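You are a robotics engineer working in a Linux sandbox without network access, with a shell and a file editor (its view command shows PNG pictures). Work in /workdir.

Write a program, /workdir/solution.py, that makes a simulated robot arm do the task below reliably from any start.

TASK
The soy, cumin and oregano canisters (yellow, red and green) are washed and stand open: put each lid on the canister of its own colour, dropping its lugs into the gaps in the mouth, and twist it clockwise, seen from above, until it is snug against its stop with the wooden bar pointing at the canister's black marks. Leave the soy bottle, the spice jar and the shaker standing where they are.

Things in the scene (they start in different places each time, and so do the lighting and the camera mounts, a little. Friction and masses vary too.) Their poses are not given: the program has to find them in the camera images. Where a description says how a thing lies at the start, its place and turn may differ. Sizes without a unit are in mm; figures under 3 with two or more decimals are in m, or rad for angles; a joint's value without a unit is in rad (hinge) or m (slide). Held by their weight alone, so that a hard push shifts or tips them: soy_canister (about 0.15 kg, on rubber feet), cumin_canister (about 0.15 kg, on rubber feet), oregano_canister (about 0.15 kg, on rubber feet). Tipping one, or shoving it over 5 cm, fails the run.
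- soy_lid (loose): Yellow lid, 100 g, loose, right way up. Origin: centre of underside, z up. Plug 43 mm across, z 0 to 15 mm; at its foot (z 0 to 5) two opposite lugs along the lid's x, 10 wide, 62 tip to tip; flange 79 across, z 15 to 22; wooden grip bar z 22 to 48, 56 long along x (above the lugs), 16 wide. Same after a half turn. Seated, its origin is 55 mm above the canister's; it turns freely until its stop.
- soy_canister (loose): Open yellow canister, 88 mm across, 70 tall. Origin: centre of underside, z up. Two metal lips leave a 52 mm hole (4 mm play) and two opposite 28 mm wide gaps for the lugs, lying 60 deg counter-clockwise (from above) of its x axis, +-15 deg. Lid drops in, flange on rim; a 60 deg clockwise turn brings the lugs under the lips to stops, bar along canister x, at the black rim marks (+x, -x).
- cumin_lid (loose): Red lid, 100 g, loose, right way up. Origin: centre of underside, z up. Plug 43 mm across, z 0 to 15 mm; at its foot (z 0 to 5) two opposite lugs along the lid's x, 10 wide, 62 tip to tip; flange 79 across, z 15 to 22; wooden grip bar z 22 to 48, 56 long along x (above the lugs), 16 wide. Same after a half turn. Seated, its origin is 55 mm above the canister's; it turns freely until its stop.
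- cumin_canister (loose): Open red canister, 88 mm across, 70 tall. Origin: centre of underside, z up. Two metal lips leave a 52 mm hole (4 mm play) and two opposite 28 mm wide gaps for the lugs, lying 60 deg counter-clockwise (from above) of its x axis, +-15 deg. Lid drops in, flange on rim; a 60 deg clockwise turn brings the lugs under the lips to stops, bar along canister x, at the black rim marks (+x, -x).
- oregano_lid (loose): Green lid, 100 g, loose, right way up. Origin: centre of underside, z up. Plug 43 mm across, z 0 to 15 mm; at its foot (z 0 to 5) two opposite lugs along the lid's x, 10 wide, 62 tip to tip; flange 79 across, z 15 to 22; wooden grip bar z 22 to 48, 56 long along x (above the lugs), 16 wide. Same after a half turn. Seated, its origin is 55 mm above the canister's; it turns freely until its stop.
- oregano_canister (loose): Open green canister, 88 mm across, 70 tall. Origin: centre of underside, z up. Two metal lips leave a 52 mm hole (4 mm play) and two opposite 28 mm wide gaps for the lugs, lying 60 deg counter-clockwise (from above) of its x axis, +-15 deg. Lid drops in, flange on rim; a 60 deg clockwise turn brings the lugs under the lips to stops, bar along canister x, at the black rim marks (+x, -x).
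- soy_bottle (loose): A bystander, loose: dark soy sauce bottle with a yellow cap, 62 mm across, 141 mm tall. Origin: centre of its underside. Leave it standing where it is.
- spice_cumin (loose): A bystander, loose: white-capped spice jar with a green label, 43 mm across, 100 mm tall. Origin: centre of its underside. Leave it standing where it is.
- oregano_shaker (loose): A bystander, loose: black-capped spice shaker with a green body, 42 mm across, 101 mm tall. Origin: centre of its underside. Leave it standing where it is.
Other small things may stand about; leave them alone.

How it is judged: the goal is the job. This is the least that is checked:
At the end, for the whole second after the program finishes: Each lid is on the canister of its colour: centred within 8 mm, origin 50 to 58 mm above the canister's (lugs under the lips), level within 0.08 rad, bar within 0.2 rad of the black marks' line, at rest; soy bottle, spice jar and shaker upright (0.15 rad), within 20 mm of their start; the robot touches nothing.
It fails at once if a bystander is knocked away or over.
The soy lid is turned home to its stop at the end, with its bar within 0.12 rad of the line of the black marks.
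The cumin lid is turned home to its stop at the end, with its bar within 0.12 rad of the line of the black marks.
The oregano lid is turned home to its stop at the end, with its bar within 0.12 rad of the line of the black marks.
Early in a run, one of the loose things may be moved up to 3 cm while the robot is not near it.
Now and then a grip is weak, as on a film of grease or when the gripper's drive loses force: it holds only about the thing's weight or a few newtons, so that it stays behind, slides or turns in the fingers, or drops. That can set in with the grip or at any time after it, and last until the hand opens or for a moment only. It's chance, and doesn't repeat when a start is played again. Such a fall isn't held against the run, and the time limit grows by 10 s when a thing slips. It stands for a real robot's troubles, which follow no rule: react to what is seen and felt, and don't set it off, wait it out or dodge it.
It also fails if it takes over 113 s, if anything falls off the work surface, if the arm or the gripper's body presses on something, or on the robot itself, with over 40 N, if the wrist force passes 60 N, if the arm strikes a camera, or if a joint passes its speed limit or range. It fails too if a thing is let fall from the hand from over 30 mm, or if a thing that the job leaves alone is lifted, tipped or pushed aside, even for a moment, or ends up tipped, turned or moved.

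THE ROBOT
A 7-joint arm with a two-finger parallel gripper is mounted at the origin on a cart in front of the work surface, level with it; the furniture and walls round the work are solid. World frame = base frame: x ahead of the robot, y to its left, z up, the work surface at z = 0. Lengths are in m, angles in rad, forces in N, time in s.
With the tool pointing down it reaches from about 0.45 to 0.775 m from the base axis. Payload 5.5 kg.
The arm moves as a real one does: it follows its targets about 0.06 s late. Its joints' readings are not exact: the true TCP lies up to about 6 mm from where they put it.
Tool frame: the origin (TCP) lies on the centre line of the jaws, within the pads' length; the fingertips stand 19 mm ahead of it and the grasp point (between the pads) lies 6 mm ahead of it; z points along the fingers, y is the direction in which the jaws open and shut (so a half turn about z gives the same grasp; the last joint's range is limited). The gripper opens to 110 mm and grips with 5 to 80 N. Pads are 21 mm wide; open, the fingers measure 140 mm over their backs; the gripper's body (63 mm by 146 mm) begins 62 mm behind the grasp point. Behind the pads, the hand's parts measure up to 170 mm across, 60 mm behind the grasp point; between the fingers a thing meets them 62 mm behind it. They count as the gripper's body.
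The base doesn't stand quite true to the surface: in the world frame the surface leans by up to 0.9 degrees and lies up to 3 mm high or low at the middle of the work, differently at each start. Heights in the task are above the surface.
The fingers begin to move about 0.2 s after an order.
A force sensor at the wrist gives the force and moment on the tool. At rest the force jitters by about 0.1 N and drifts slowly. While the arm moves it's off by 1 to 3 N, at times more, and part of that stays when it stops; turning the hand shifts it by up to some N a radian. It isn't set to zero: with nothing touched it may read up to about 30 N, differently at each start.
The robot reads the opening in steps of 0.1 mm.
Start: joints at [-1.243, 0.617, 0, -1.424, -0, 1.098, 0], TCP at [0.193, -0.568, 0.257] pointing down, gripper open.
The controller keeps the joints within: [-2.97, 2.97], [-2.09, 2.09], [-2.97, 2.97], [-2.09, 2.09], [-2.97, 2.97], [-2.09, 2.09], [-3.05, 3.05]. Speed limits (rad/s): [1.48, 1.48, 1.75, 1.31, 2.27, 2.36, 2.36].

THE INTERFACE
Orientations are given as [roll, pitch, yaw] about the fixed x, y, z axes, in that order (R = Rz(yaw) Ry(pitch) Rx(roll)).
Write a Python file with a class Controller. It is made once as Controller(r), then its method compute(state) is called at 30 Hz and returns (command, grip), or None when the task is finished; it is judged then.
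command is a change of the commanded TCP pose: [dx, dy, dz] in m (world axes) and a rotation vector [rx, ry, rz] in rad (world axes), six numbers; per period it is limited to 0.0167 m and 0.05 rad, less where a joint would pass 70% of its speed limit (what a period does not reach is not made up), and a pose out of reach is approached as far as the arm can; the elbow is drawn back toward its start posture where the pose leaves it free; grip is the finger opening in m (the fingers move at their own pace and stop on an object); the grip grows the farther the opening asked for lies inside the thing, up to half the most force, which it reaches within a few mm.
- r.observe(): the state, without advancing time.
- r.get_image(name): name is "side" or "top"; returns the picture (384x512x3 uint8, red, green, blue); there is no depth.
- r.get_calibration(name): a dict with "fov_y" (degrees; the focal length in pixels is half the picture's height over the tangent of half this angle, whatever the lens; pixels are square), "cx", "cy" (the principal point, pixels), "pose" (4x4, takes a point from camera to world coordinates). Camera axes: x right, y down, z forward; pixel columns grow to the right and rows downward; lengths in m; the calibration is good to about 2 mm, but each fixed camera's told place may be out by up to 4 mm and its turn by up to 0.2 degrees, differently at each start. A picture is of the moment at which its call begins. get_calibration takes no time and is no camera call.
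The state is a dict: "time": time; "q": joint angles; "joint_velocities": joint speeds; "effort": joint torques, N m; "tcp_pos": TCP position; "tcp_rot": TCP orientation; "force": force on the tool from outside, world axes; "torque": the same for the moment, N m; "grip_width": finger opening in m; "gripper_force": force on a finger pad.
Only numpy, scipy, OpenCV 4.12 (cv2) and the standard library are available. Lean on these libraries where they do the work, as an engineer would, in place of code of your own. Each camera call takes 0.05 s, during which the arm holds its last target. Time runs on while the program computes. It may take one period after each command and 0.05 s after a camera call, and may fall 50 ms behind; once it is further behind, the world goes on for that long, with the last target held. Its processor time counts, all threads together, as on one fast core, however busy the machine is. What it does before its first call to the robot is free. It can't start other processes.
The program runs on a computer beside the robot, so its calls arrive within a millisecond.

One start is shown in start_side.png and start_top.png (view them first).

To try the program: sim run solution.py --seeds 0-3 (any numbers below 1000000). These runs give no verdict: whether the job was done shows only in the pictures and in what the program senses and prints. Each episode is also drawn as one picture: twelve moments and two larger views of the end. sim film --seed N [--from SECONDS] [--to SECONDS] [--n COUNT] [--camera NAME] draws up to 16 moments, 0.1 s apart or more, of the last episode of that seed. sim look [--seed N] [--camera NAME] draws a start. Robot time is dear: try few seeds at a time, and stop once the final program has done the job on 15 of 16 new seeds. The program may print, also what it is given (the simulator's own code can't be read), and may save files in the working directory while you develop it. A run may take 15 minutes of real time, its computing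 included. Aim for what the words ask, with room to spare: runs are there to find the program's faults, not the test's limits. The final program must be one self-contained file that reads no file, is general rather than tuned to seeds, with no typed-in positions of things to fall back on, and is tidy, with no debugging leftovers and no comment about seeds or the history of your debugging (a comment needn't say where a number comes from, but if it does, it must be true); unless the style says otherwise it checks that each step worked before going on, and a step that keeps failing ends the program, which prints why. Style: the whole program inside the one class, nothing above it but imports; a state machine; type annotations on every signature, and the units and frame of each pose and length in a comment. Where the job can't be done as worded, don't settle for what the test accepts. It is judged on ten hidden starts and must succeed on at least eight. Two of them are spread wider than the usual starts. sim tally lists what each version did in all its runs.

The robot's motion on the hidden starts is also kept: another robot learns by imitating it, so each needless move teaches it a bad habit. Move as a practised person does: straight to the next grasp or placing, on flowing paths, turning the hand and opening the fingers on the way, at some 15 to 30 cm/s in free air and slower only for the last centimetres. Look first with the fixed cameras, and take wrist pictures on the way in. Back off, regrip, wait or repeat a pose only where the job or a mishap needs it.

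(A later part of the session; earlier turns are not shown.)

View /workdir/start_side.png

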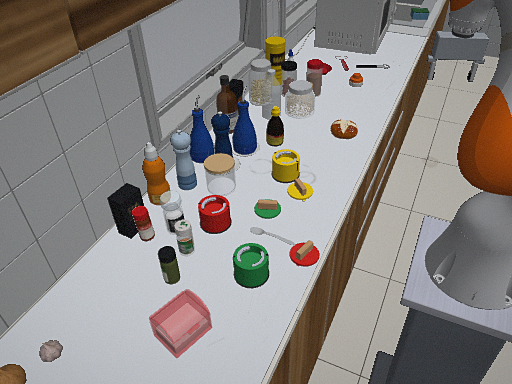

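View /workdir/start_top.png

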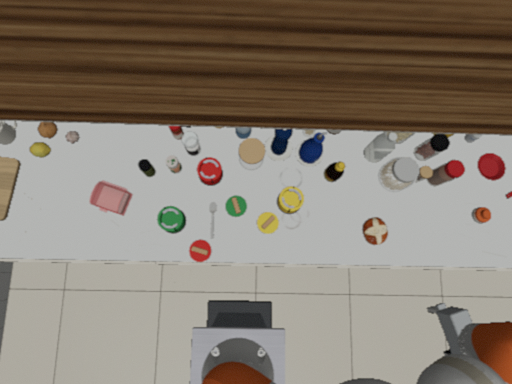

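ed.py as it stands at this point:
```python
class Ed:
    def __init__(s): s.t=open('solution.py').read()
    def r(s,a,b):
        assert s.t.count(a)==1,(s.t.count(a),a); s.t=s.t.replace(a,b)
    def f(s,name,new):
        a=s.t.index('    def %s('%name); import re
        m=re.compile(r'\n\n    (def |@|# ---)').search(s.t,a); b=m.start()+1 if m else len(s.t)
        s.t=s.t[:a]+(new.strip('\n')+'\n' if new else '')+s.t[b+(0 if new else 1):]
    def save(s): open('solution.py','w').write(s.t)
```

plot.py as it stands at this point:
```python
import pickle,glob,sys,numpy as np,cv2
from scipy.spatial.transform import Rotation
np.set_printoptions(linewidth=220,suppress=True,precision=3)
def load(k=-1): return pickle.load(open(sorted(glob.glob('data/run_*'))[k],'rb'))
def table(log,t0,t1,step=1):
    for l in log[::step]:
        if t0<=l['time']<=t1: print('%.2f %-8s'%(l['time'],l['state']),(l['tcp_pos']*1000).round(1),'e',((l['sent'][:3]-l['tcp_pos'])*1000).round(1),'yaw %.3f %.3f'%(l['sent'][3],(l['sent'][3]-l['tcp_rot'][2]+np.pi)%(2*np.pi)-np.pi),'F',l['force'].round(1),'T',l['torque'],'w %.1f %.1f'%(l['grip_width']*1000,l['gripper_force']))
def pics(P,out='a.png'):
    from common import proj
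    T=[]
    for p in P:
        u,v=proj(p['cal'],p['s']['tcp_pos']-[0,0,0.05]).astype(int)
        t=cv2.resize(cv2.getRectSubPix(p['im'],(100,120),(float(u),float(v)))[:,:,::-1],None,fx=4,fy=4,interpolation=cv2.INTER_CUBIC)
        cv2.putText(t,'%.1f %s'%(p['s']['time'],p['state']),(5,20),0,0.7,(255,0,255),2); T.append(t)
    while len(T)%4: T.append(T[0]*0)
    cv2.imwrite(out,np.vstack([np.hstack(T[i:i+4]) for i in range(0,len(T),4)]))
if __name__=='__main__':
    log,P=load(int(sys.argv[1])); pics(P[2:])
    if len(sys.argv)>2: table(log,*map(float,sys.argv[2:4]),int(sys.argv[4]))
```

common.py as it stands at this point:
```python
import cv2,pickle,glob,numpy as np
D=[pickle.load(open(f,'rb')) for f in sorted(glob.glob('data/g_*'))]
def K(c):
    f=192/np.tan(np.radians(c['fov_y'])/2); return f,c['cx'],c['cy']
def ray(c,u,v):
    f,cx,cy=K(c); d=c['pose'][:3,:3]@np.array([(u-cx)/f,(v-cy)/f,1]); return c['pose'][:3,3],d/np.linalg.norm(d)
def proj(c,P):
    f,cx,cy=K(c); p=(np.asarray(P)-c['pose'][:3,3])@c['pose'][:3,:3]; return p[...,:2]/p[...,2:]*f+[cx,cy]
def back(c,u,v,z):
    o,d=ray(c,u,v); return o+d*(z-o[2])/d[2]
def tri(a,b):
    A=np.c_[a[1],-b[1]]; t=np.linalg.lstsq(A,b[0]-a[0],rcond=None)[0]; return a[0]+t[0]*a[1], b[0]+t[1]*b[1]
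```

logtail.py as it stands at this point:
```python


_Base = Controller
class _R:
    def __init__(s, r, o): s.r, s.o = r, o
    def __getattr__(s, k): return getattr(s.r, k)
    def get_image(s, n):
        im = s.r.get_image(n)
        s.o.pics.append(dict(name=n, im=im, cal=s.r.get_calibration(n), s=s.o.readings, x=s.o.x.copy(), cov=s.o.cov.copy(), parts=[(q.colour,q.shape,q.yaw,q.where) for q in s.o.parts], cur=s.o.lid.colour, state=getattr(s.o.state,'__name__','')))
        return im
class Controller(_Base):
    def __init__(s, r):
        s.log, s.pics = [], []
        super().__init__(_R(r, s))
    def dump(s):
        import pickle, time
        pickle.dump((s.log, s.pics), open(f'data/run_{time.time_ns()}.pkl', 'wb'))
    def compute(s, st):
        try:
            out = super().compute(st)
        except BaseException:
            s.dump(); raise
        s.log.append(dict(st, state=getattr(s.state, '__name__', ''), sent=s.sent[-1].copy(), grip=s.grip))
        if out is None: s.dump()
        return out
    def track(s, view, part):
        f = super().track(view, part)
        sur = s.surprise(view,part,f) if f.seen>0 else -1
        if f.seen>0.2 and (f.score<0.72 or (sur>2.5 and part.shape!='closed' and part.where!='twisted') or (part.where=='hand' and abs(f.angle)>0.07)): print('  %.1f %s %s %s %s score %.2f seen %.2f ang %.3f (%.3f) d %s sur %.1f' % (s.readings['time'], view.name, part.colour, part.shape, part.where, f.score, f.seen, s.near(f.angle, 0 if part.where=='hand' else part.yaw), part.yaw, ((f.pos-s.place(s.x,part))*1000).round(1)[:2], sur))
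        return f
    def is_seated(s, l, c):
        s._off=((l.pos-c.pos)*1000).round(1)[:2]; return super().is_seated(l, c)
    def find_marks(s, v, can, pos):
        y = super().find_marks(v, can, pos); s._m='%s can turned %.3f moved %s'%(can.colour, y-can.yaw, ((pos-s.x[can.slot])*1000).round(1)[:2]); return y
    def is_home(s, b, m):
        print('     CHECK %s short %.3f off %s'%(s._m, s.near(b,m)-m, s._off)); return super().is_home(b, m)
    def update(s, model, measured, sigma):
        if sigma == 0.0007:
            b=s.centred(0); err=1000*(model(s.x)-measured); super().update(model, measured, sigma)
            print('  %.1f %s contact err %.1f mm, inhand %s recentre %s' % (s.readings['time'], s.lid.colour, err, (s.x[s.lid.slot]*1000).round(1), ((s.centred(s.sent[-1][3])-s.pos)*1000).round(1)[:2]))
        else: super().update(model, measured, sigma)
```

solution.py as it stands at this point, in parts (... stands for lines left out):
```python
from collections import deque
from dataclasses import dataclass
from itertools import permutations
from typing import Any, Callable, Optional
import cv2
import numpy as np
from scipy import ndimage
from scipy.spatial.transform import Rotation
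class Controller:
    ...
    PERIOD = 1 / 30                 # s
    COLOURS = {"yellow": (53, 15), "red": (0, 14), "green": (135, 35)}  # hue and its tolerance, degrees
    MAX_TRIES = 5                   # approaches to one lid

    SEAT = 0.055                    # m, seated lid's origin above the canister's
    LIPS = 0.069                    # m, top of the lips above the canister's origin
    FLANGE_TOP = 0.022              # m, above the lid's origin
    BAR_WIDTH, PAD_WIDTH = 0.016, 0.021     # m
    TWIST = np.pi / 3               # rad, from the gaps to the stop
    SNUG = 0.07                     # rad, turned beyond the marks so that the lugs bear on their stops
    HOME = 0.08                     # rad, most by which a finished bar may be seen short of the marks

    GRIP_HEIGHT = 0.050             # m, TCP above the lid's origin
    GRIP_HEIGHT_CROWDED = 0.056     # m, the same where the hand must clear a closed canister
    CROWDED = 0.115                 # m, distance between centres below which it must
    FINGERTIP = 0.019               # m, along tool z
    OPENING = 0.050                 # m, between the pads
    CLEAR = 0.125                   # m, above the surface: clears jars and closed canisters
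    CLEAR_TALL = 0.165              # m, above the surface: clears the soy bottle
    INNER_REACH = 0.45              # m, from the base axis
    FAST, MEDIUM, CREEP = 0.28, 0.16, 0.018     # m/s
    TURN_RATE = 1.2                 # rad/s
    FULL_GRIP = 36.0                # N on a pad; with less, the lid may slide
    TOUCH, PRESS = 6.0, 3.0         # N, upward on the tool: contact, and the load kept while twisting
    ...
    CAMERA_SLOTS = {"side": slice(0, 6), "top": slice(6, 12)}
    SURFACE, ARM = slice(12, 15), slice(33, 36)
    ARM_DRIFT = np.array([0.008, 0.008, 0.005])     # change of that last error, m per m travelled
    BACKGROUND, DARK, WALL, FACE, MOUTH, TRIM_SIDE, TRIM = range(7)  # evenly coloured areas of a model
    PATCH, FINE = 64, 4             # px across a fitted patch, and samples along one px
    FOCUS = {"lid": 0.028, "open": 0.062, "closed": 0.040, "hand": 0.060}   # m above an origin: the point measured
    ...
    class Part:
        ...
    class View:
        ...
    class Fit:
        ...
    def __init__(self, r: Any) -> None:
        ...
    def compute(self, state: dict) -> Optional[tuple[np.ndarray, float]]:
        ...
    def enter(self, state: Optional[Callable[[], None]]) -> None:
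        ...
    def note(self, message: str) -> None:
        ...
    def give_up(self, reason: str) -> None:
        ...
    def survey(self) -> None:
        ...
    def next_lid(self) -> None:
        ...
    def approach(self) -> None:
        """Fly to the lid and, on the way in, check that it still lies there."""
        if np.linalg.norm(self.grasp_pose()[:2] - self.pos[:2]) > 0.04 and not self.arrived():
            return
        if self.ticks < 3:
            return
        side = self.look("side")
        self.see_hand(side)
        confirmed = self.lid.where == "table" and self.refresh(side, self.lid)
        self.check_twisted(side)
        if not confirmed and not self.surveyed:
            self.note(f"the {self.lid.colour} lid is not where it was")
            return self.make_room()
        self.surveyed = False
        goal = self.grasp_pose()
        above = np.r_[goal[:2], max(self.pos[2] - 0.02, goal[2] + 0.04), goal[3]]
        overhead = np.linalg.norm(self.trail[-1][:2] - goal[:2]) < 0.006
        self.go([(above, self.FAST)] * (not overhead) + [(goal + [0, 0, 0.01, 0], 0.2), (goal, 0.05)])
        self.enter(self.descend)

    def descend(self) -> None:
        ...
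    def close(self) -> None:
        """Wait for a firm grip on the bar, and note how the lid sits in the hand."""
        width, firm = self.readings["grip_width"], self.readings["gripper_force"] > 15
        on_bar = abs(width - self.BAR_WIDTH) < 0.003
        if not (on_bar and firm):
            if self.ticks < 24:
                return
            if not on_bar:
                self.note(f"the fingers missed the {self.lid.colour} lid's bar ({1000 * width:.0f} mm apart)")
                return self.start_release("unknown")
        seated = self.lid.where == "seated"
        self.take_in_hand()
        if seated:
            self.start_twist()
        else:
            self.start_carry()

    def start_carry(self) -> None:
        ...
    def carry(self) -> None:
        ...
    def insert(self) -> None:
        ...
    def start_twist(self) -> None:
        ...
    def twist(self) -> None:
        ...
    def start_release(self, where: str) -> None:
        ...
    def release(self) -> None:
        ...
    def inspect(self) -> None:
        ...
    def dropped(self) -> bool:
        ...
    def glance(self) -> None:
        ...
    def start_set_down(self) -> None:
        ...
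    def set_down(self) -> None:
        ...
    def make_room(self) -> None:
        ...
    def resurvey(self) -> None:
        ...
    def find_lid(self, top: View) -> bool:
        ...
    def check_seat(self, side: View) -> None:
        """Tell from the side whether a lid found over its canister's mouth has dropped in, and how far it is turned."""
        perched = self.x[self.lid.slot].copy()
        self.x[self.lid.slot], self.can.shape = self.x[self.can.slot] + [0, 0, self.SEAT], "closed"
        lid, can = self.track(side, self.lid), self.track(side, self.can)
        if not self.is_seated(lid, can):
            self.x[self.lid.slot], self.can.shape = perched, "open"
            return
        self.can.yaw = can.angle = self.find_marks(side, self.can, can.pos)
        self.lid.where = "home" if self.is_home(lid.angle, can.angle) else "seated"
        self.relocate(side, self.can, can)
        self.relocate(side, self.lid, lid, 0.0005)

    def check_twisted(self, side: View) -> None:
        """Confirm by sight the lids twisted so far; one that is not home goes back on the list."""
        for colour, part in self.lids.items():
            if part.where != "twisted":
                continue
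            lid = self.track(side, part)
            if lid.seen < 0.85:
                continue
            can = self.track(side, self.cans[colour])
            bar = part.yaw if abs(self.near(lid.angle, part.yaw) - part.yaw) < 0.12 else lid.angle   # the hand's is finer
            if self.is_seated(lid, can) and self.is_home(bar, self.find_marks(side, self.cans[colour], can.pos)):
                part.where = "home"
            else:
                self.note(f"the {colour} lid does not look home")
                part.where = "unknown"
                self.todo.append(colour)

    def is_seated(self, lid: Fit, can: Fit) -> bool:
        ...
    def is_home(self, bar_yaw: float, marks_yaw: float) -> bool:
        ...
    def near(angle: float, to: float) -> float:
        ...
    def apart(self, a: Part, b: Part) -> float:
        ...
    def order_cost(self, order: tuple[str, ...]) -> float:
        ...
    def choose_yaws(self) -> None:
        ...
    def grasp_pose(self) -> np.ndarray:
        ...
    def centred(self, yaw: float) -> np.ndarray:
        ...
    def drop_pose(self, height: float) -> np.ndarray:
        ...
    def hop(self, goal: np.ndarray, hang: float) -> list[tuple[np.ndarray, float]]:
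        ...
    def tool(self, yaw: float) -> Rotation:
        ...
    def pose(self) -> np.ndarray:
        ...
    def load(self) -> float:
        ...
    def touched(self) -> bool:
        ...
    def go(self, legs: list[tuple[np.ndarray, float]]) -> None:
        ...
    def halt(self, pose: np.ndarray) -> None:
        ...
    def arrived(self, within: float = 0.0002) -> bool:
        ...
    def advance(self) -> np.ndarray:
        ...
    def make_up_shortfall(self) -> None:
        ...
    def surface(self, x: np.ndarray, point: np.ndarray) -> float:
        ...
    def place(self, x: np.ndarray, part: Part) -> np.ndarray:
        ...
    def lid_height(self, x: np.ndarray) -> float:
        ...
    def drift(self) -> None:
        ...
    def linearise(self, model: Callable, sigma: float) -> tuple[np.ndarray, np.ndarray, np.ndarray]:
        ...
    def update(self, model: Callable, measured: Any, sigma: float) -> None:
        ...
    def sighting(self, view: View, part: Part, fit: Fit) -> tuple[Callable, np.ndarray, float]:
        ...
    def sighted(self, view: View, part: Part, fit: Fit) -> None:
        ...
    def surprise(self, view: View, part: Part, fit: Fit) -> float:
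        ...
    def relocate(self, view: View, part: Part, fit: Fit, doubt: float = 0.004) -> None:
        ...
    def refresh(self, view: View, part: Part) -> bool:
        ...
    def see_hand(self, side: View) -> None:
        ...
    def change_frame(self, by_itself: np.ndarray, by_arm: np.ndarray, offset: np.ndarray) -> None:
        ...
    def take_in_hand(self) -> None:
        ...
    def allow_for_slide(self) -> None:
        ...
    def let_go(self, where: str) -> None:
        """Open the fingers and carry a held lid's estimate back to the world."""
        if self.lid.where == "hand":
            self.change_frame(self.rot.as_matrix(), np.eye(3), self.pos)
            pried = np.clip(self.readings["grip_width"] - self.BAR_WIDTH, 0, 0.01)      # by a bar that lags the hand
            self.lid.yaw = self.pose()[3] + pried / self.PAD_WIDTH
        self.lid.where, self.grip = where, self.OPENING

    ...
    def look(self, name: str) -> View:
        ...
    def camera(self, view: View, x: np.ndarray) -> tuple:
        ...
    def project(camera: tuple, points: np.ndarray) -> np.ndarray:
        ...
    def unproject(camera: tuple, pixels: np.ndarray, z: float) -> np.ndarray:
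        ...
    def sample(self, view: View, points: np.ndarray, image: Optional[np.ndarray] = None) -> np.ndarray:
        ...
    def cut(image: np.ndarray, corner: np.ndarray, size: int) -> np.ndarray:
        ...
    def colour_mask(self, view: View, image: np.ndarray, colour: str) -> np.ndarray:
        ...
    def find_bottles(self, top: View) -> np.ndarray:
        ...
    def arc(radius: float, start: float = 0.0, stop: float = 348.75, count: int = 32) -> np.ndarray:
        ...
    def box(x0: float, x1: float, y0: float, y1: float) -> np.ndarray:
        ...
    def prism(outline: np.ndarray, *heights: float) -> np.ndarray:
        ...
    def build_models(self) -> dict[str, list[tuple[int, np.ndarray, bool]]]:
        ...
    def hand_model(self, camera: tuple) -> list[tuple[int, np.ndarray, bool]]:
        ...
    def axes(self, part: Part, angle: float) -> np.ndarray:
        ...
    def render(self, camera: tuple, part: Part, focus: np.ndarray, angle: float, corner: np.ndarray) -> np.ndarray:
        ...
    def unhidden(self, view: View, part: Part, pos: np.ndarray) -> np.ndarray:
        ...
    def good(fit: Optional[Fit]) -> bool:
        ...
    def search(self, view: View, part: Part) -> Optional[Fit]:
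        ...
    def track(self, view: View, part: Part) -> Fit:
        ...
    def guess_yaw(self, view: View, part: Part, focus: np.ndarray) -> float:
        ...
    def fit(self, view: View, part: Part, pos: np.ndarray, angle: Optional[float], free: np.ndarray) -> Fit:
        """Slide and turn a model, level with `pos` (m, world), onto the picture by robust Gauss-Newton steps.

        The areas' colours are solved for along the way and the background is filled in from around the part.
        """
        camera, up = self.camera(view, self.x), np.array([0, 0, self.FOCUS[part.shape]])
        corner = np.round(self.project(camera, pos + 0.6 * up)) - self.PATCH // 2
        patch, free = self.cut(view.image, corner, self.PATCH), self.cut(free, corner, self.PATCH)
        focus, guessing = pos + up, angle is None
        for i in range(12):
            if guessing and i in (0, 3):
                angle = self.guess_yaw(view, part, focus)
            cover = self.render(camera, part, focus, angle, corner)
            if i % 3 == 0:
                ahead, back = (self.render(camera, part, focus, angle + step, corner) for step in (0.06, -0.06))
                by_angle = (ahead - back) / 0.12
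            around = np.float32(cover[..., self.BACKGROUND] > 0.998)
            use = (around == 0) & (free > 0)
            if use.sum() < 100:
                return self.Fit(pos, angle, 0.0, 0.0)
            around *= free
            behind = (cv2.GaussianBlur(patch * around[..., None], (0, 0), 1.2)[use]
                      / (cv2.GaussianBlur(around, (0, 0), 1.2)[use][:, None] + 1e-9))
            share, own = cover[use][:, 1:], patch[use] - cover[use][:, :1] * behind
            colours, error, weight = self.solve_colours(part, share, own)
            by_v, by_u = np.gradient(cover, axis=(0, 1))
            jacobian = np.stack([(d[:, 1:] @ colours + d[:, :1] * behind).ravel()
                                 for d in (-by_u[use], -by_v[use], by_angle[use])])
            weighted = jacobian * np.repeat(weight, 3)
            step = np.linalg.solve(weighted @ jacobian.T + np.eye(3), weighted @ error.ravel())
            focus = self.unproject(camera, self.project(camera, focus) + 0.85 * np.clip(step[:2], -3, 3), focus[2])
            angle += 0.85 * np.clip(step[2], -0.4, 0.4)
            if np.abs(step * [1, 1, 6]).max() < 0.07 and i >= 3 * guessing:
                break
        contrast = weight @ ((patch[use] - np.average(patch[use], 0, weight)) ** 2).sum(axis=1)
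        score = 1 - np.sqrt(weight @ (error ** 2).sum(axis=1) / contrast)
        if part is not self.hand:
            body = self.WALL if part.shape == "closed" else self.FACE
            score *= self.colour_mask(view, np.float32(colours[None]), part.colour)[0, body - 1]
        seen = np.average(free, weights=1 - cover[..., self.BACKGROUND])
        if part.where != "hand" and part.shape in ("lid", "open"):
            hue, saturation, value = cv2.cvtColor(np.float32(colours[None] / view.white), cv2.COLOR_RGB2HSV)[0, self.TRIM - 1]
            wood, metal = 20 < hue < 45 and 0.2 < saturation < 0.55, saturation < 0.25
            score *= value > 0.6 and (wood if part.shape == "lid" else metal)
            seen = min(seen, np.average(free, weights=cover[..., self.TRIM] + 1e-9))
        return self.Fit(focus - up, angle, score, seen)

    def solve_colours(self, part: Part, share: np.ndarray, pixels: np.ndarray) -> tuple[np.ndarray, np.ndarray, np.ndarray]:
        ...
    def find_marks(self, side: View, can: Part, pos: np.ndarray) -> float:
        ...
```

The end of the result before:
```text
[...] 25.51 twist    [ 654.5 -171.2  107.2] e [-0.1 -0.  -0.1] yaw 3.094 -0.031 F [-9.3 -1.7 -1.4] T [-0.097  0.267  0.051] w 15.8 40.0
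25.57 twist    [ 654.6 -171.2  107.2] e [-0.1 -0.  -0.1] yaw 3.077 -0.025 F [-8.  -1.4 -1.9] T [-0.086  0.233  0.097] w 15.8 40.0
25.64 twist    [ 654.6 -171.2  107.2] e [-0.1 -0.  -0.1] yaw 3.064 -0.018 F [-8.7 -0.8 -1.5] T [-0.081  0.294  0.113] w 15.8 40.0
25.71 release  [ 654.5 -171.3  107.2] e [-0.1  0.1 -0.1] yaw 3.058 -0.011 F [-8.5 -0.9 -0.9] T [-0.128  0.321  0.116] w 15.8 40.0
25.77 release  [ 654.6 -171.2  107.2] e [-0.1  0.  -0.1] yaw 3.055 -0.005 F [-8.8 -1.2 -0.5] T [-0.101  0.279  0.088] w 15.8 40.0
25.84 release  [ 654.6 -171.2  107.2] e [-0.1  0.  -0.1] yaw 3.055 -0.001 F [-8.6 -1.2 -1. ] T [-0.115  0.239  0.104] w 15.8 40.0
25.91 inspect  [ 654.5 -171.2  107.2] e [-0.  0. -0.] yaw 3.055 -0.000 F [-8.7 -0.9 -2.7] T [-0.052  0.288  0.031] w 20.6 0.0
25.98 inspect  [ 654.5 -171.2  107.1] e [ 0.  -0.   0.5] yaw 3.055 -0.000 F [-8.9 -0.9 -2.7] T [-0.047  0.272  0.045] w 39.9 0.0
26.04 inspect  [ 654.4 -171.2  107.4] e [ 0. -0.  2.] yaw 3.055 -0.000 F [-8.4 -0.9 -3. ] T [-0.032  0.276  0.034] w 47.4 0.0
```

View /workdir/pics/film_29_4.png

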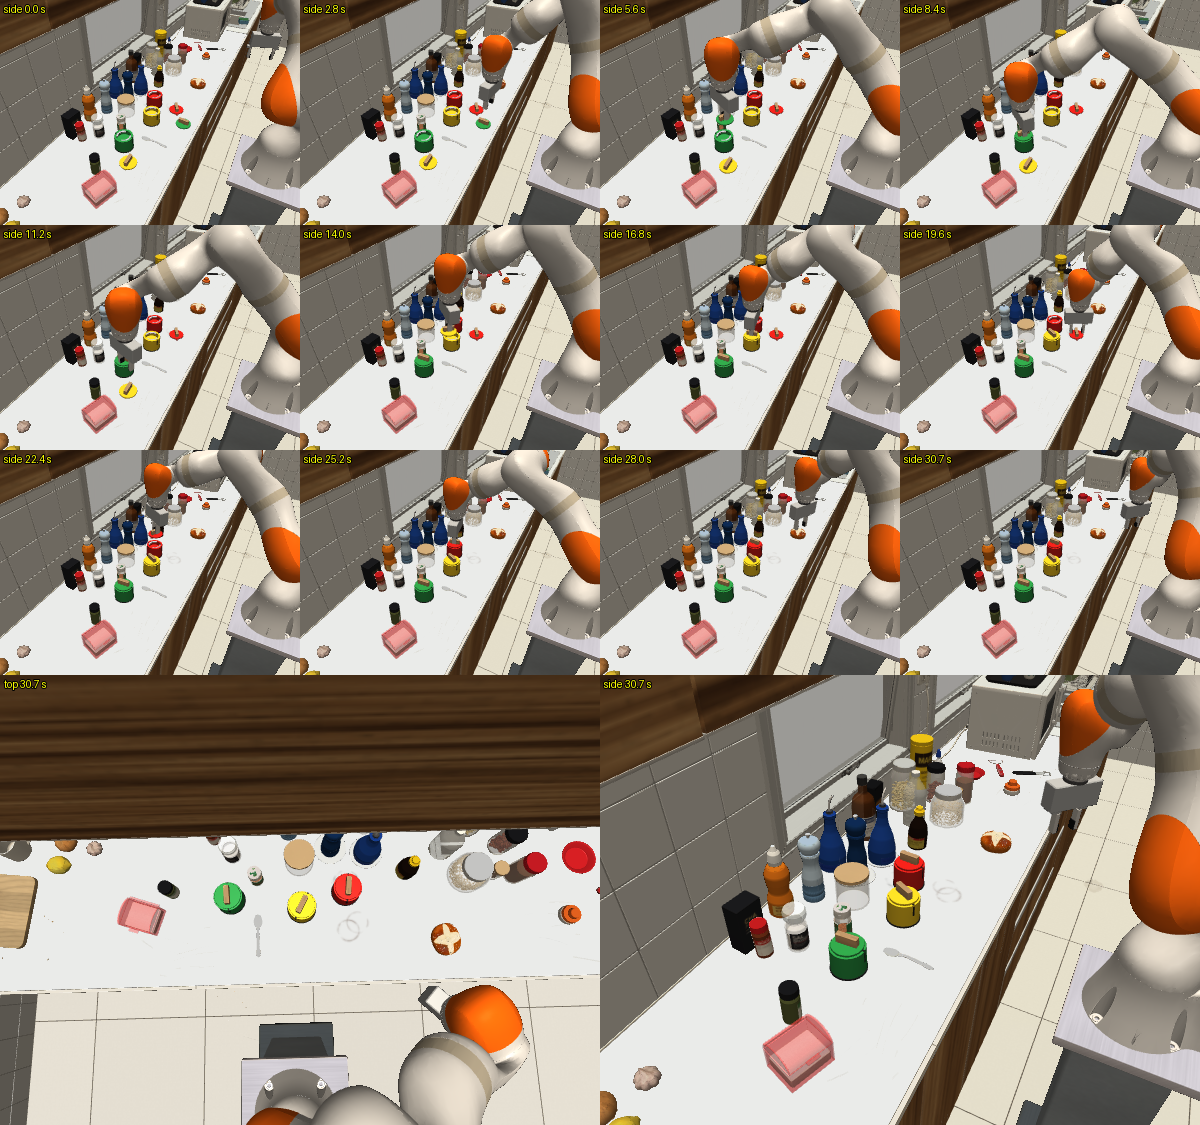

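```bash
cd /workdir; cat > e6.py <<'E'
from ed import Ed
e=Ed()
e.r("HOME = 0.08 ","HOME = 0.10 ")
e.r("self.lid.yaw = self.pose()[3] + pried","self.lid.yaw = self.trail[-1][3] + pried")
e.r('''        self.check_twisted(side)
        if not confirmed''','''        if not confirmed''')
e.r('''        """Wait for a firm grip on the bar, and note how the lid sits in the hand."""
''','''        """Wait for a firm grip on the bar; meanwhile, check the lids already on."""
        if self.ticks == 6 and any(lid.where == "twisted" for lid in self.lids.values()):
            self.check_twisted(self.look("side"))
''')
e.r('''            seen = min(seen, np.average(free, weights=cover[..., self.TRIM] + 1e-9))
''','''            seen = min(seen, np.average(free, weights=cover[..., self.TRIM] + 1e-9))
        elif part.shape == "closed":        # with the top covered, it is the foot that fixes the place
            seen = np.average(free, weights=cover[..., self.DARK] + 1e-9)
''')
e.r('''lid, can = self.track(side, self.lid), self.track(side, self.can)''','''lid, can = self.track(side, self.lid), self.closed_place(side, self.can)''')
e.r('''        self.can.yaw = can.angle = self.find_marks(side, self.can, can.pos)
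        self.lid.where = "home" if self.is_home(lid.angle, can.angle) else "seated"
        self.relocate(side, self.can, can)
''','''        self.x[self.can.slot], self.can.yaw = can, self.find_marks(side, self.can, can)
        self.lid.where = "home" if self.is_home(lid.angle, self.can.yaw) else "seated"
''')
e.r("can = self.track(side, self.cans[colour])","can = self.closed_place(side, self.cans[colour])")
e.r("self.cans[colour], can.pos)","self.cans[colour], can)")
e.f('is_seated','''
    def closed_place(self, side: View, can: Part) -> np.ndarray:
        """Origin of a closed canister (m, world): as seen, or as last known if it is partly hidden."""
        fit = self.track(side, can)
        return fit.pos if fit.score > 0.75 and fit.seen > 0.8 else self.x[can.slot].copy()

    def is_seated(self, lid: Fit, can: np.ndarray) -> bool:
        """Whether a lid fitted at its seat's height is over a canister's origin (m, world); a higher one seems beyond."""
        return self.good(lid) and np.linalg.norm(lid.pos[:2] - can[:2]) < 0.008
''')
e.save()
E
python3 e6.py; sed -i 's/(l.pos-c.pos)/(l.pos-c)/' logtail.py
cat > inj.py <<'E'

_Logged = Controller
class Controller(_Logged):
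    """Development only: one injected fault per lid."""
    def __init__(s, r):
        super().__init__(r); s.done_inj=set(); s.open_for=0; s.order=[]
    def compute(s, st):
        out = super().compute(st)
        if out is None: return out
        name = s.state.__name__; c = s.lid.colour
        if name=='carry' and c not in s.order: s.order.append(c)
        kind = FAULTS[s.order.index(c)] if c in s.order else None
        if c not in s.done_inj:
            far = np.linalg.norm(s.pos[:2]-s.picked_at[:2])
            if (kind=='stay' and name=='carry') or (kind=='early' and name=='carry' and far>0.01) or (kind=='mid' and name=='carry' and far>0.3*np.linalg.norm(s.lookout[:2]-s.picked_at[:2])-0.04 and s.ticks>18) or (kind=='over' and name=='insert') or (kind=='low' and name=='insert' and s.lid_height(s.x)<0.085) or (kind=='twist' and name=='twist'):
                s.done_inj.add(c); s.open_for = 6 if kind!='twist' else 40; print('INJECT', kind, st['time'])
            if kind=='miss' and name=='insert':
                s.done_inj.add(c); s.legs=deque([(p+[0.003,0.008,0,0],v) for p,v in s.legs]); print('INJECT miss')
        if s.open_for>0:
            s.open_for-=1; return out[0], 0.022 if kind!='twist' else 0.027
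        return out
E
cat > devi.sh <<'E'
(cat solution.py logtail.py inj.py; echo "FAULTS=$2") > devi$1.py; sim run devi$1.py --seeds $1
E
bash devi.sh 8 "['stay','mid','over']"; bash devi.sh 9 "['miss','low','twist']"
```

```text
seed 8: ran (22.06 s, 1.82 s of it while the program computed)
  peaks (forces smoothed over 0.04 s; joint_speed as a share of its limit): {'wrist_N': 22.59, 'joint_speed': 0.63}
  printed:
    INJECT stay 3.1
    3.6 s: the green lid has left the fingers
      8.9 green contact err -4.4 mm, inhand [ 0.1  0.  44.2] recentre [-0.  -0.1]
    INJECT mid 13.95
    14.4 s: the red lid has left the fingers
    20.4 s: stopping: cannot find the red lid right way up and within reach
seed 8 drawn, picture: /workdir/pics/film_30_8.png
1 run
seed 9: ran (31.12 s, 0.47 s of it while the program computed)
  peaks (forces smoothed over 0.04 s; joint_speed as a share of its limit): {'wrist_N': 39.19, 'joint_speed': 0.64}
  printed:
    INJECT miss
      7.1 red contact err -0.7 mm, inhand [ 1.4 -0.1 47.9] recentre [-2.7 -8.5]
    7.1 s: the red lid met the canister 14 mm above its seat
      9.7 red contact err -0.4 mm, inhand [ 1.2 -0.1 47.5] recentre [ 0.1 -0.2]
         CHECK red can turned -0.058 moved [-0.1 -0.1] short -0.012 off [0.5 0.3]
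      15.1 side yellow open table score 0.90 seen 0.98 ang 0.298 (0.274) d [-13.1  19.5] sur 28.3
    15.1 s: the yellow canister has moved
    INJECT low 15.8917
      16.4 yellow contact err -0.8 mm, inhand [-0.5 -0.  49.5] recentre [ 0.1 -0.7]
    16.4 s: the yellow lid met the canister 14 mm above its seat
      16.9 side yellow lid hand score 0.84 seen 0.71 ang 0.034 (-1.108) d [-4.7 16.5] sur 12.1
    16.9 s: the yellow lid has slid in the fingers
      18.5 yellow contact err 1.6 mm, inhand [-0.8  0.  62.8] recentre [-0.2  1.3]
      27.0 green contact err -0.4 mm, inhand [-0.5 -0.  55.9] recentre [ 0.2 -0.5]
    INJECT twist 26.975
         CHECK yellow can turned -0.040 moved [-0.1 -0.4] short -0.030 off [ 0.6 -0.3]
         CHECK green can turned 0.000 moved [ 0.3 -1.6] short -0.070 off [0.3 2. ]
    29.7 s: all lids are on
seed 9 drawn, picture: /workdir/pics/film_31_9.png
1 run
```

View /workdir/pics/film_30_8.png

View /workdir/pics/film_31_9.png

```bash
cd /workdir; python3 plot.py -1 26.9 28.8 4;  sim film --seed 8 --from 13.9 --to 15.4 --n 16
```

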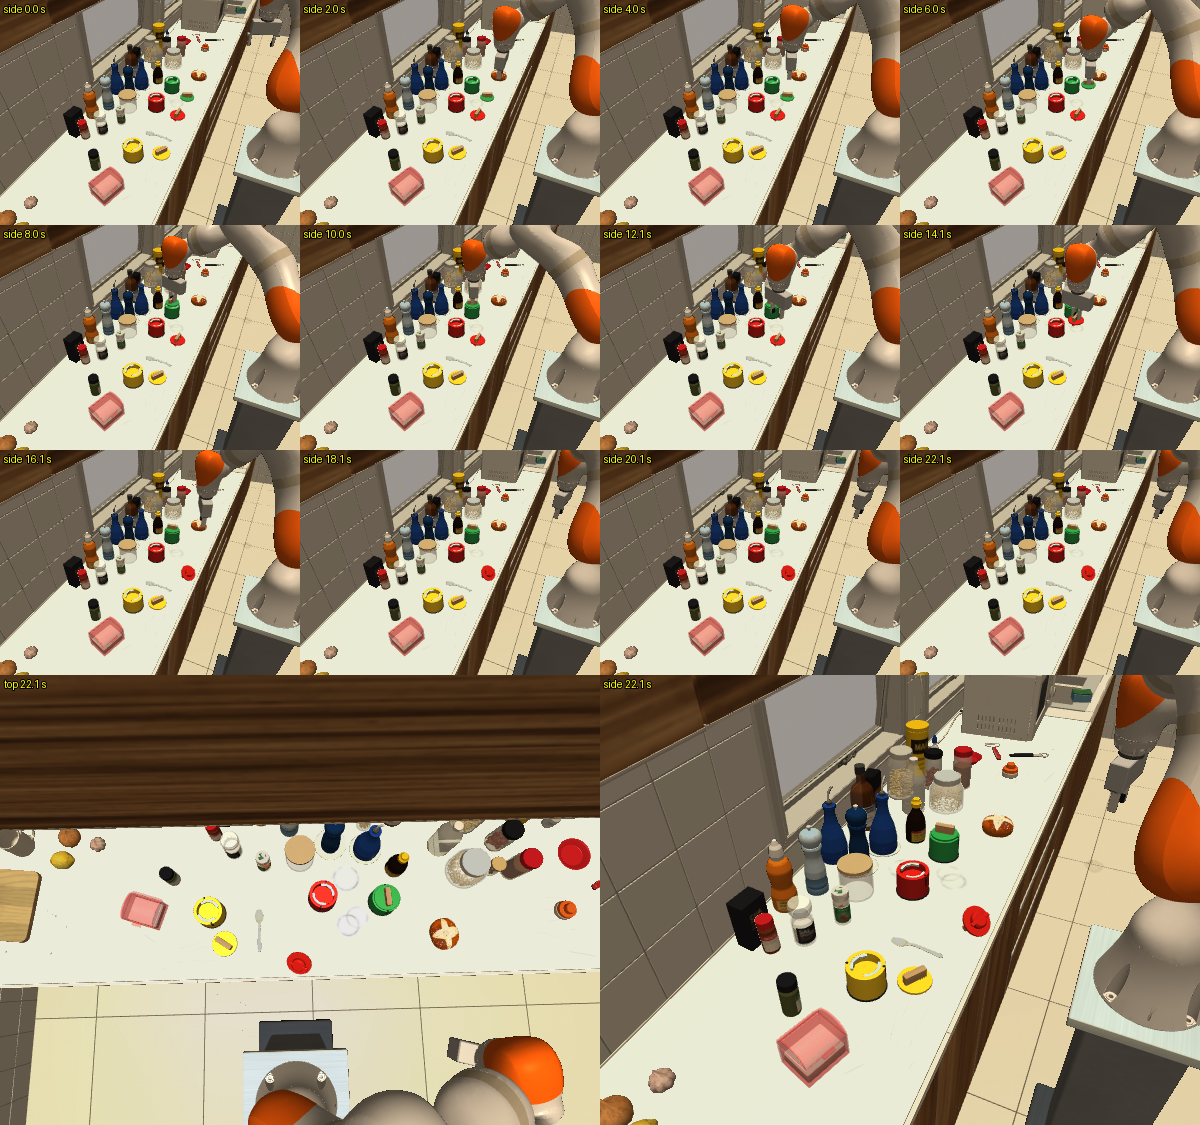

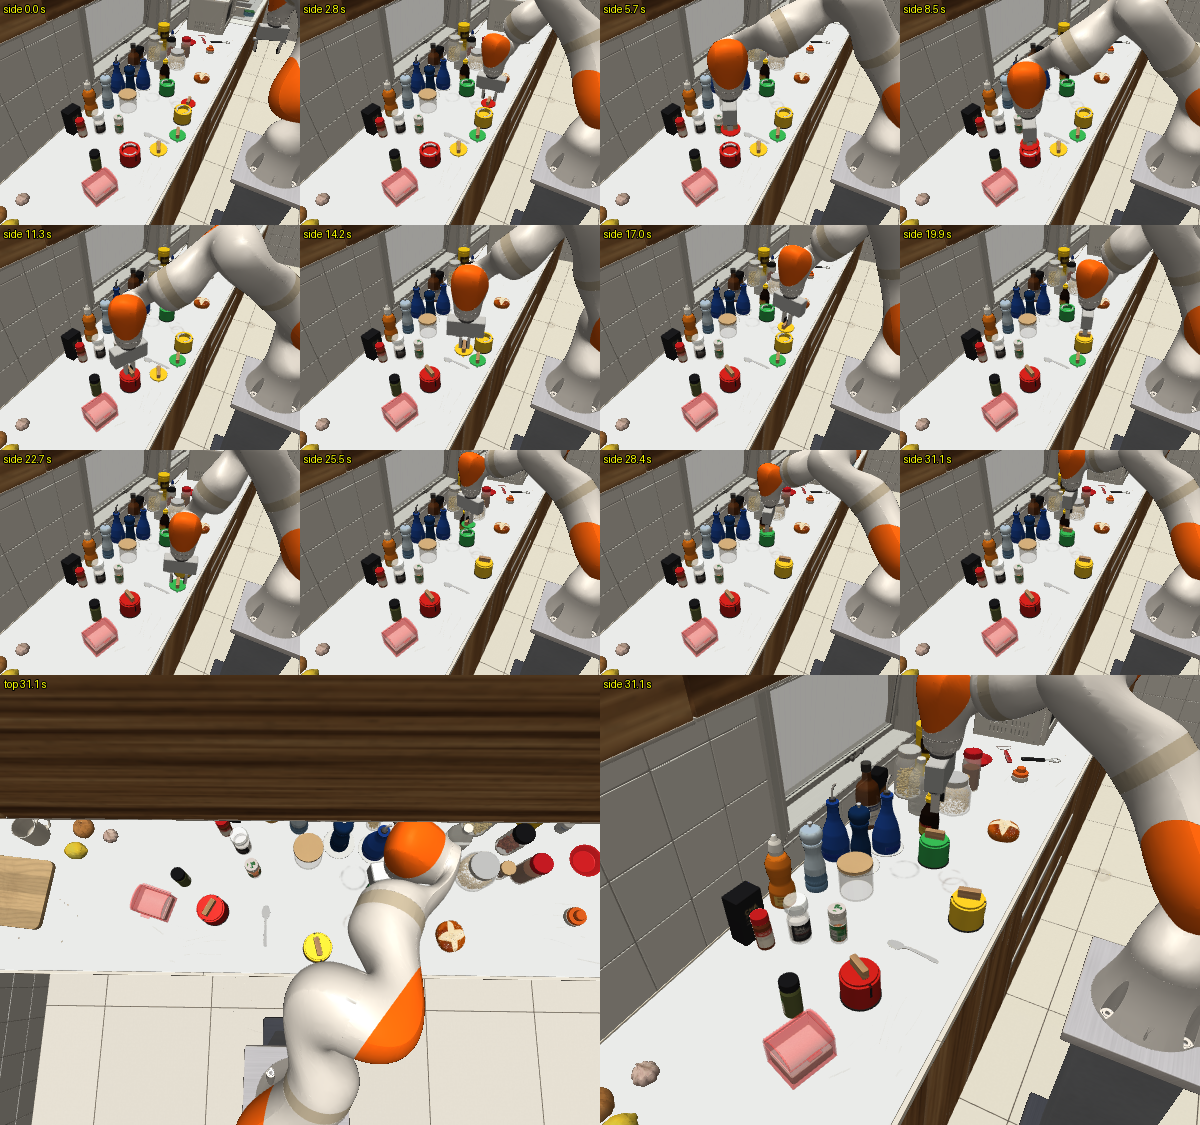

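```text
27.01 twist    [ 632.6 -254.6  110.1] e [-0.1  0.   0.3] yaw 1.302 -0.001 F [-11.5  -0.2  21.6] T [ 0.616  1.241 -0.011] w 15.6 40.0
27.14 twist    [ 632.5 -254.6  110.5] e [-0.  -0.1 -0.1] yaw 1.278 -0.020 F [-4.4 -3.1 -6.5] T [ 0.118 -0.173  0.028] w 15.8 39.9
27.27 twist    [ 632.5 -254.7  110.4] e [ 0.1 -0.1 -0. ] yaw 1.195 -0.060 F [-4.4 -3.5 -6.1] T [ 0.091 -0.152  0.026] w 25.3 0.0
27.41 twist    [ 632.7 -254.9  110.4] e [ 0.1 -0.1 -0. ] yaw 1.069 -0.085 F [-3.7 -4.8 -6.5] T [ 0.067 -0.146  0.032] w 26.9 0.0
27.54 twist    [ 632.8 -255.1  110.3] e [ 0.1 -0.1 -0. ] yaw 0.936 -0.088 F [-4.7 -4.1 -6.5] T [ 0.063 -0.132  0.026] w 27.0 0.0
27.68 twist    [ 632.8 -255.1  110.3] e [ 0. -0. -0.] yaw 0.803 -0.088 F [-4.6 -3.1 -6.4] T [ 0.005 -0.069  0.058] w 27.0 0.2
27.81 twist    [ 632.9 -255.2  110.2] e [ 0. -0. -0.] yaw 0.669 -0.088 F [-5.  -3.1 -5.8] T [ 0.008 -0.147  0.074] w 27.0 0.3
27.94 twist    [ 632.9 -255.2  110.2] e [ 0. -0. -0.] yaw 0.536 -0.088 F [-5.9 -3.9 -6.7] T [-0.017 -0.156  0.083] w 27.0 0.3
28.07 twist    [ 633.  -255.3  110.1] e [ 0. -0. -0.] yaw 0.408 -0.084 F [-5.4 -3.6 -5.8] T [-0.007 -0.146  0.095] w 27.0 0.4
28.21 twist    [ 633.  -255.3  110.1] e [ 0. -0. -0.] yaw 0.308 -0.063 F [-5.6 -3.6 -5.9] T [-0.028 -0.147  0.113] w 27.0 0.4
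28.34 twist    [ 633.  -255.4  110. ] e [-0.  -0.  -0.1] yaw 0.247 -0.038 F [-4.9 -3.4 -5.1] T [-0.039 -0.148  0.113] w 27.0 0.5
28.48 twist    [ 633.  -255.5  110. ] e [ 0.   0.1 -0. ] yaw 0.207 -0.025 F [-5.2 -3.7 -5. ] T [-0.04  -0.125  0.117] w 27.0 0.5
28.61 release  [ 633.  -255.4  110. ] e [-0. -0. -0.] yaw 0.188 -0.011 F [-5.2 -3.2 -5.9] T [ 0.009 -0.129  0.12 ] w 15.8 39.9
28.74 release  [ 633.  -255.4  110. ] e [-0.   0.  -0.1] yaw 0.185 -0.001 F [-5.2 -3.7 -5. ] T [-0.094 -0.116  0.138] w 15.8 39.9
picture: /workdir/pics/part_0_8.png
```

View /workdir/pics/part_0_8.png

```bash
cd /workdir; sed -i "s/else 40; print/else 58; print/; s/            if kind=='miss' and name=='insert':/            if kind=='miss2' and name=='insert' and s.ticks==0:\n                s.legs=deque([(p+[0.003,0.008,0,0],v) for p,v in s.legs]); print('INJECT miss')\n                if s.misses: s.done_inj.add(c)\n&/; s/0.022 if kind!='twist' else 0.027/0.022 if kind!='twist' else 0.032/" inj.py; bash devi.sh 10 "['over','miss2','twist']" & bash devi.sh 11 "['early','over','mid']"; wait
```

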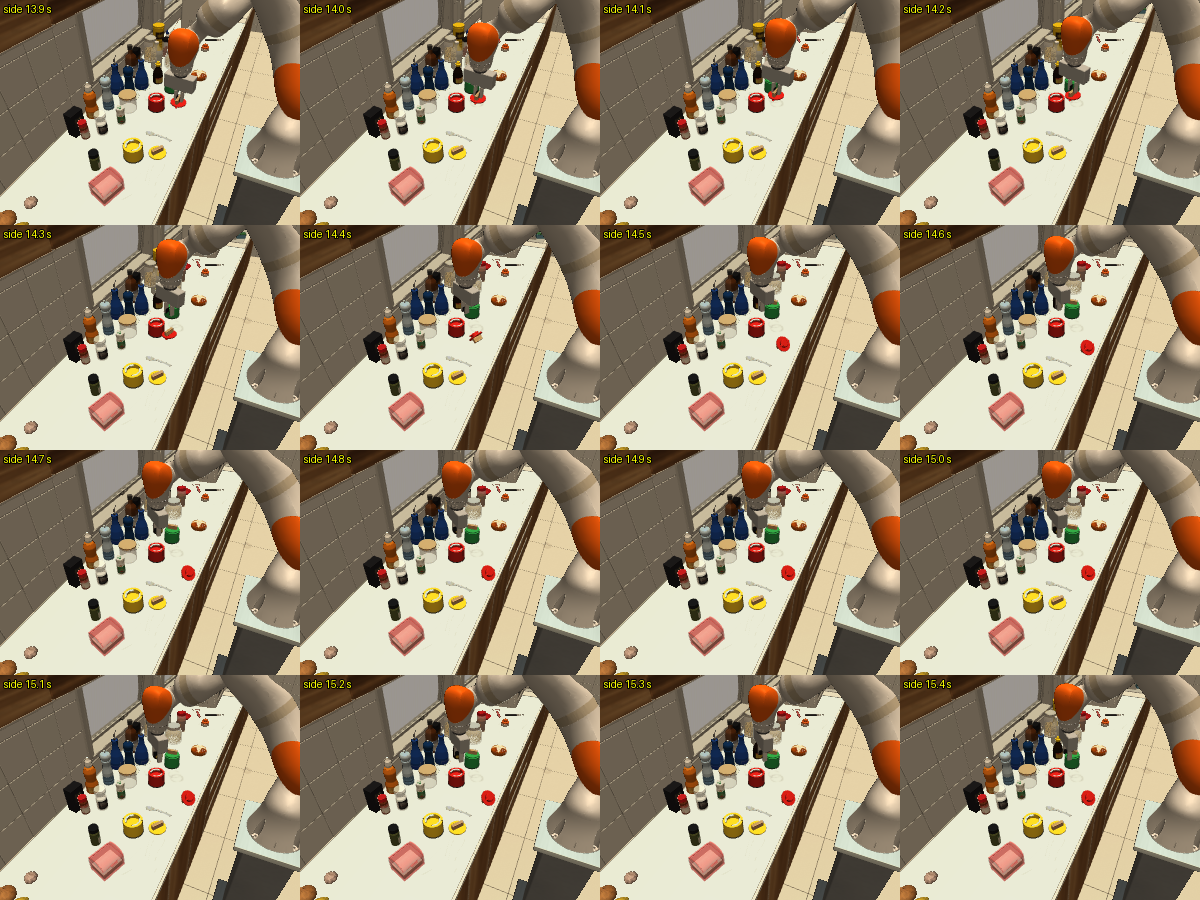

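```text
seed 11: ran (13.8 s, 3.22 s of it while the program computed)
  peaks (forces smoothed over 0.04 s; joint_speed as a share of its limit): {'wrist_N': 4.75, 'joint_speed': 0.41}
  printed:
    INJECT early 4.9917
    5.5 s: the green lid has left the fingers
    11.8 s: stopping: cannot find the green lid right way up and within reach
seed 11 drawn, picture: /workdir/pics/film_33_11.png
1 run
seed 10: ran (54.97 s, 1.88 s of it while the program computed)
  peaks (forces smoothed over 0.04 s; joint_speed as a share of its limit): {'wrist_N': 31.06, 'joint_speed': 0.63}
  printed:
    INJECT over 6.475
    7.0 s: the red lid has left the fingers
         CHECK red can turned 0.025 moved [-0.1  0.1] short 1.099 off [ 2.9 -2.3]
    9.9 s: the red lid is found again: seated
         CHECK red can turned -0.052 moved [-0.1  0.7] short -0.018 off [ 0.3 -0.8]
      19.6 side grey hand arm score 0.69 seen 0.70 ang 0.024 (0.000) d [-4.1  1.3] sur 1.4
      19.6 side green open table score 0.86 seen 1.00 ang 0.408 (0.409) d [-13.9   9.9] sur 22.1
    19.6 s: the green canister has moved
    INJECT miss
      20.8 green contact err 0.8 mm, inhand [-0.9 -0.  50.5] recentre [-3.3 -7.3]
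    20.8 s: the green lid met the canister 15 mm above its seat
    INJECT miss
      22.3 green contact err 0.1 mm, inhand [-0.6 -0.  49.5] recentre [-3. -8.]
    22.3 s: the green lid met the canister 15 mm above its seat
    28.5 s: the green lid is found again: table
      33.8 side grey hand arm score 0.69 seen 0.70 ang 0.021 (0.000) d [-2.2  1.4] sur 0.8
      35.5 green contact err 0.3 mm, inhand [-0.8 -0.  50.2] recentre [-0.1  0.2]
      40.7 side green closed table score 0.00 seen 1.00 ang 0.421 (0.414) d [-1.4  0.9] sur 2.5
         CHECK green can turned 0.000 moved [0. 0.] short -0.070 off [-1.1  0.3]
      44.1 yellow contact err -0.4 mm, inhand [-1.   0.  49.9] recentre [ 0.1 -0.3]
    INJECT twist 44.1417
         CHECK yellow can turned -0.035 moved [-0.2 -0.2] short 0.441 off [-0.2  0.4]
    46.8 s: the yellow lid does not look home
         CHECK yellow can turned -0.035 moved [-0.  -0.2] short 0.533 off [-0.4  0.3]
    48.6 s: the yellow lid is found again: seated
         CHECK yellow can turned -0.070 moved [0.  0.1] short -0.000 off [-0.2 -0.1]
    53.6 s: all lids are on
seed 10 drawn, picture: /workdir/pics/film_32_10.png
1 run
```

View /workdir/pics/film_33_11.png

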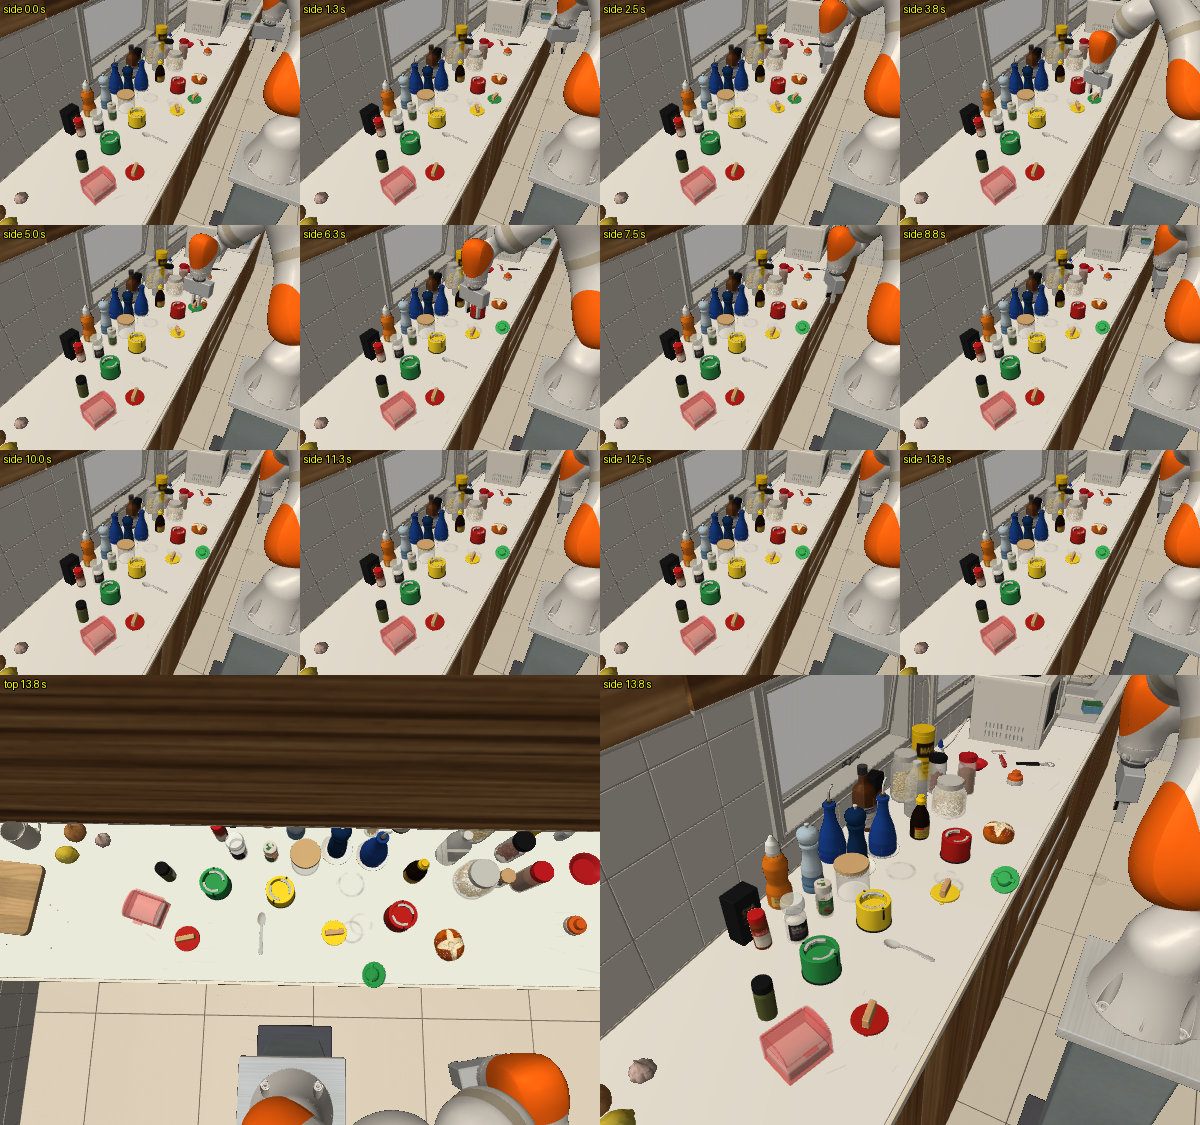

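```bash
cd /workdir; export OMP_NUM_THREADS=1; cat > t5.py <<'E'
from common import *
from solution import Controller
from multiprocessing import Pool
import copy,time
class R:
    def __init__(s,d): s.d=d
    def get_image(s,n): return s.d[n][0]
    def get_calibration(s,n): return s.d[n+'_cal']
def one(a):
    d=D[a]; c=Controller(R(d)); t=time.process_time(); c.compute(d['st']); t=time.process_time()-t; v=c.look('top'); cam=c.camera(v,c.x); rng=np.random.default_rng(a)
    b=c.tall[(c.tall[:,0]<0.73)&(c.tall[:,1]<-0.2)&(c.tall[:,1]>-0.45)]
    out=[a,round(t,2),len(b),len(c.tall[(c.tall[:,0]<0.73)])-len(b)]; bad=0
    for col in c.lids:
      for _ in range(4):
        im=d['top'][0].copy(); L=c.x[c.lids[col].slot]; ang=rng.uniform(0,6.28); N=c.x[c.cans[col].slot]+0.088*np.array([np.cos(ang),np.sin(ang),0])
        if min(np.linalg.norm(c.x[p.slot]-N) for p in c.parts if p is not c.lids[col])<0.085 or N[0]>0.68: continue
        p=c.project(cam,L+[0,0,.025]).round().astype(int); q=c.project(cam,N+[0,0,.025]).round().astype(int)
        yy,xx=np.nonzero(cv2.circle(np.zeros((31,31),np.uint8),(15,15),12,1,-1)); src=im[yy+p[1]-15,xx+p[0]-15].copy()
        cv2.circle(im,tuple(map(int,p)),13,tuple(map(float,v.white)),-1); im[yy+q[1]-15,xx+q[0]-15]=src
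        e=Controller(R(dict(d,top=[im]))); e.readings=c.readings; e.pos,e.rot=c.pos,c.rot; w=e.look('top')
        for part,T in((e.lids[col],N),(e.cans[col],c.x[c.cans[col].slot])):
            f=e.search(w,part); out.append((round(float(f.score),2),round(float(np.linalg.norm((f.pos-T)[:2])*1000))))
    return out[:4],min(out[4:]),max(o[1] for o in out[4:]),len(out)-4
with Pool(4) as p:
    for o in p.map(one,range(16)): print(o)
E
python3 t5.py
```

```text
([0, 0.94, 46, 0], (0.0, 77), 742, 8)
([1, 0.95, 48, 0], (0.0, 105), 234, 18)
([2, 0.78, 37, 0], (0.0, 80), 346, 14)
([3, 0.74, 46, 0], (0.7, 5), 5, 14)
([4, 0.77, 41, 0], (0.0, 85), 85, 6)
([5, 0.74, 21, 0], (0.73, 2), 2, 6)
([6, 0.74, 41, 0], (0.66, 2), 3, 16)
([7, 0.87, 44, 0], (0.0, 81), 99, 18)
([8, 0.84, 42, 0], (0.74, 3), 3, 24)
([9, 1.24, 44, 0], (0.0, 253), 253, 8)
([10, 0.68, 34, 0], (0.68, 3), 5, 16)
([11, 1.03, 48, 0], (0.76, 5), 10, 18)
([12, 0.74, 49, 0], (0.75, 4), 4, 8)
([13, 0.7, 26, 0], (0.0, 77), 79, 12)
([14, 1.3, 32, 0], (0.0, 83), 88, 18)
([15, 0.9, 37, 0], (0.0, 94), 218, 14)
```

```bash
cd /workdir; export OMP_NUM_THREADS=1; cat > e7.py <<'E'
from ed import Ed
e=Ed()
e.f('search','''
    def search(self, top: View, part: Part) -> Optional[Fit]:
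        """The best fit of a part to any broad blob of its colour within reach."""
        camera = self.camera(top, self.x)
        blobs = cv2.morphologyEx(np.uint8(self.colour_mask(top, top.image, part.colour)), cv2.MORPH_CLOSE,
                                 cv2.getStructuringElement(cv2.MORPH_ELLIPSE, (9, 9)))
        depth = cv2.GaussianBlur(cv2.distanceTransform(blobs, cv2.DIST_L2, 5), (0, 0), 1.5)     # px from the edge
        fits = []
        for row, column in np.argwhere((depth > 5) & (depth == cv2.dilate(depth, np.ones((11, 11))))):
            pos = self.unproject(camera, np.array([column, row]), 0.65 * self.FOCUS[part.shape]) * [1, 1, 0]
            if pos[0] > 0.33 and np.linalg.norm(pos) < 0.82:
                fits.append(self.fit(top, part, pos, None, self.unhidden(top, part, pos)))
        return max(fits, key=lambda fit: fit.score, default=None)
''')
e.save()
E
python3 e7.py; python3 t5.py
```

```text
([0, 0.84, 46, 0], (0.0, 3), 743, 8)
([1, 0.65, 48, 0], (0.0, 105), 234, 18)
([2, 0.93, 37, 0], (0.0, 3), 94, 14)
([3, 0.88, 46, 0], (0.7, 5), 5, 14)
([4, 0.73, 41, 0], (0.0, 88), 88, 6)
([5, 0.66, 21, 0], (0.73, 2), 2, 6)
([6, 0.97, 41, 0], (0.66, 2), 3, 16)
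([7, 1.03, 44, 0], (0.0, 1), 99, 18)
([8, 0.67, 42, 0], (0.74, 3), 3, 24)
([9, 0.63, 44, 0], (0.0, 1), 3, 8)
([10, 0.61, 34, 0], (0.0, 2), 5, 16)
([11, 0.65, 48, 0], (0.76, 6), 10, 18)
([12, 0.69, 49, 0], (0.74, 3), 4, 8)
([13, 0.71, 26, 0], (0.0, 3), 9, 12)
([14, 1.05, 32, 0], (0.0, 83), 95, 18)
([15, 0.63, 37, 0], (0.0, 0), 5, 14)
```

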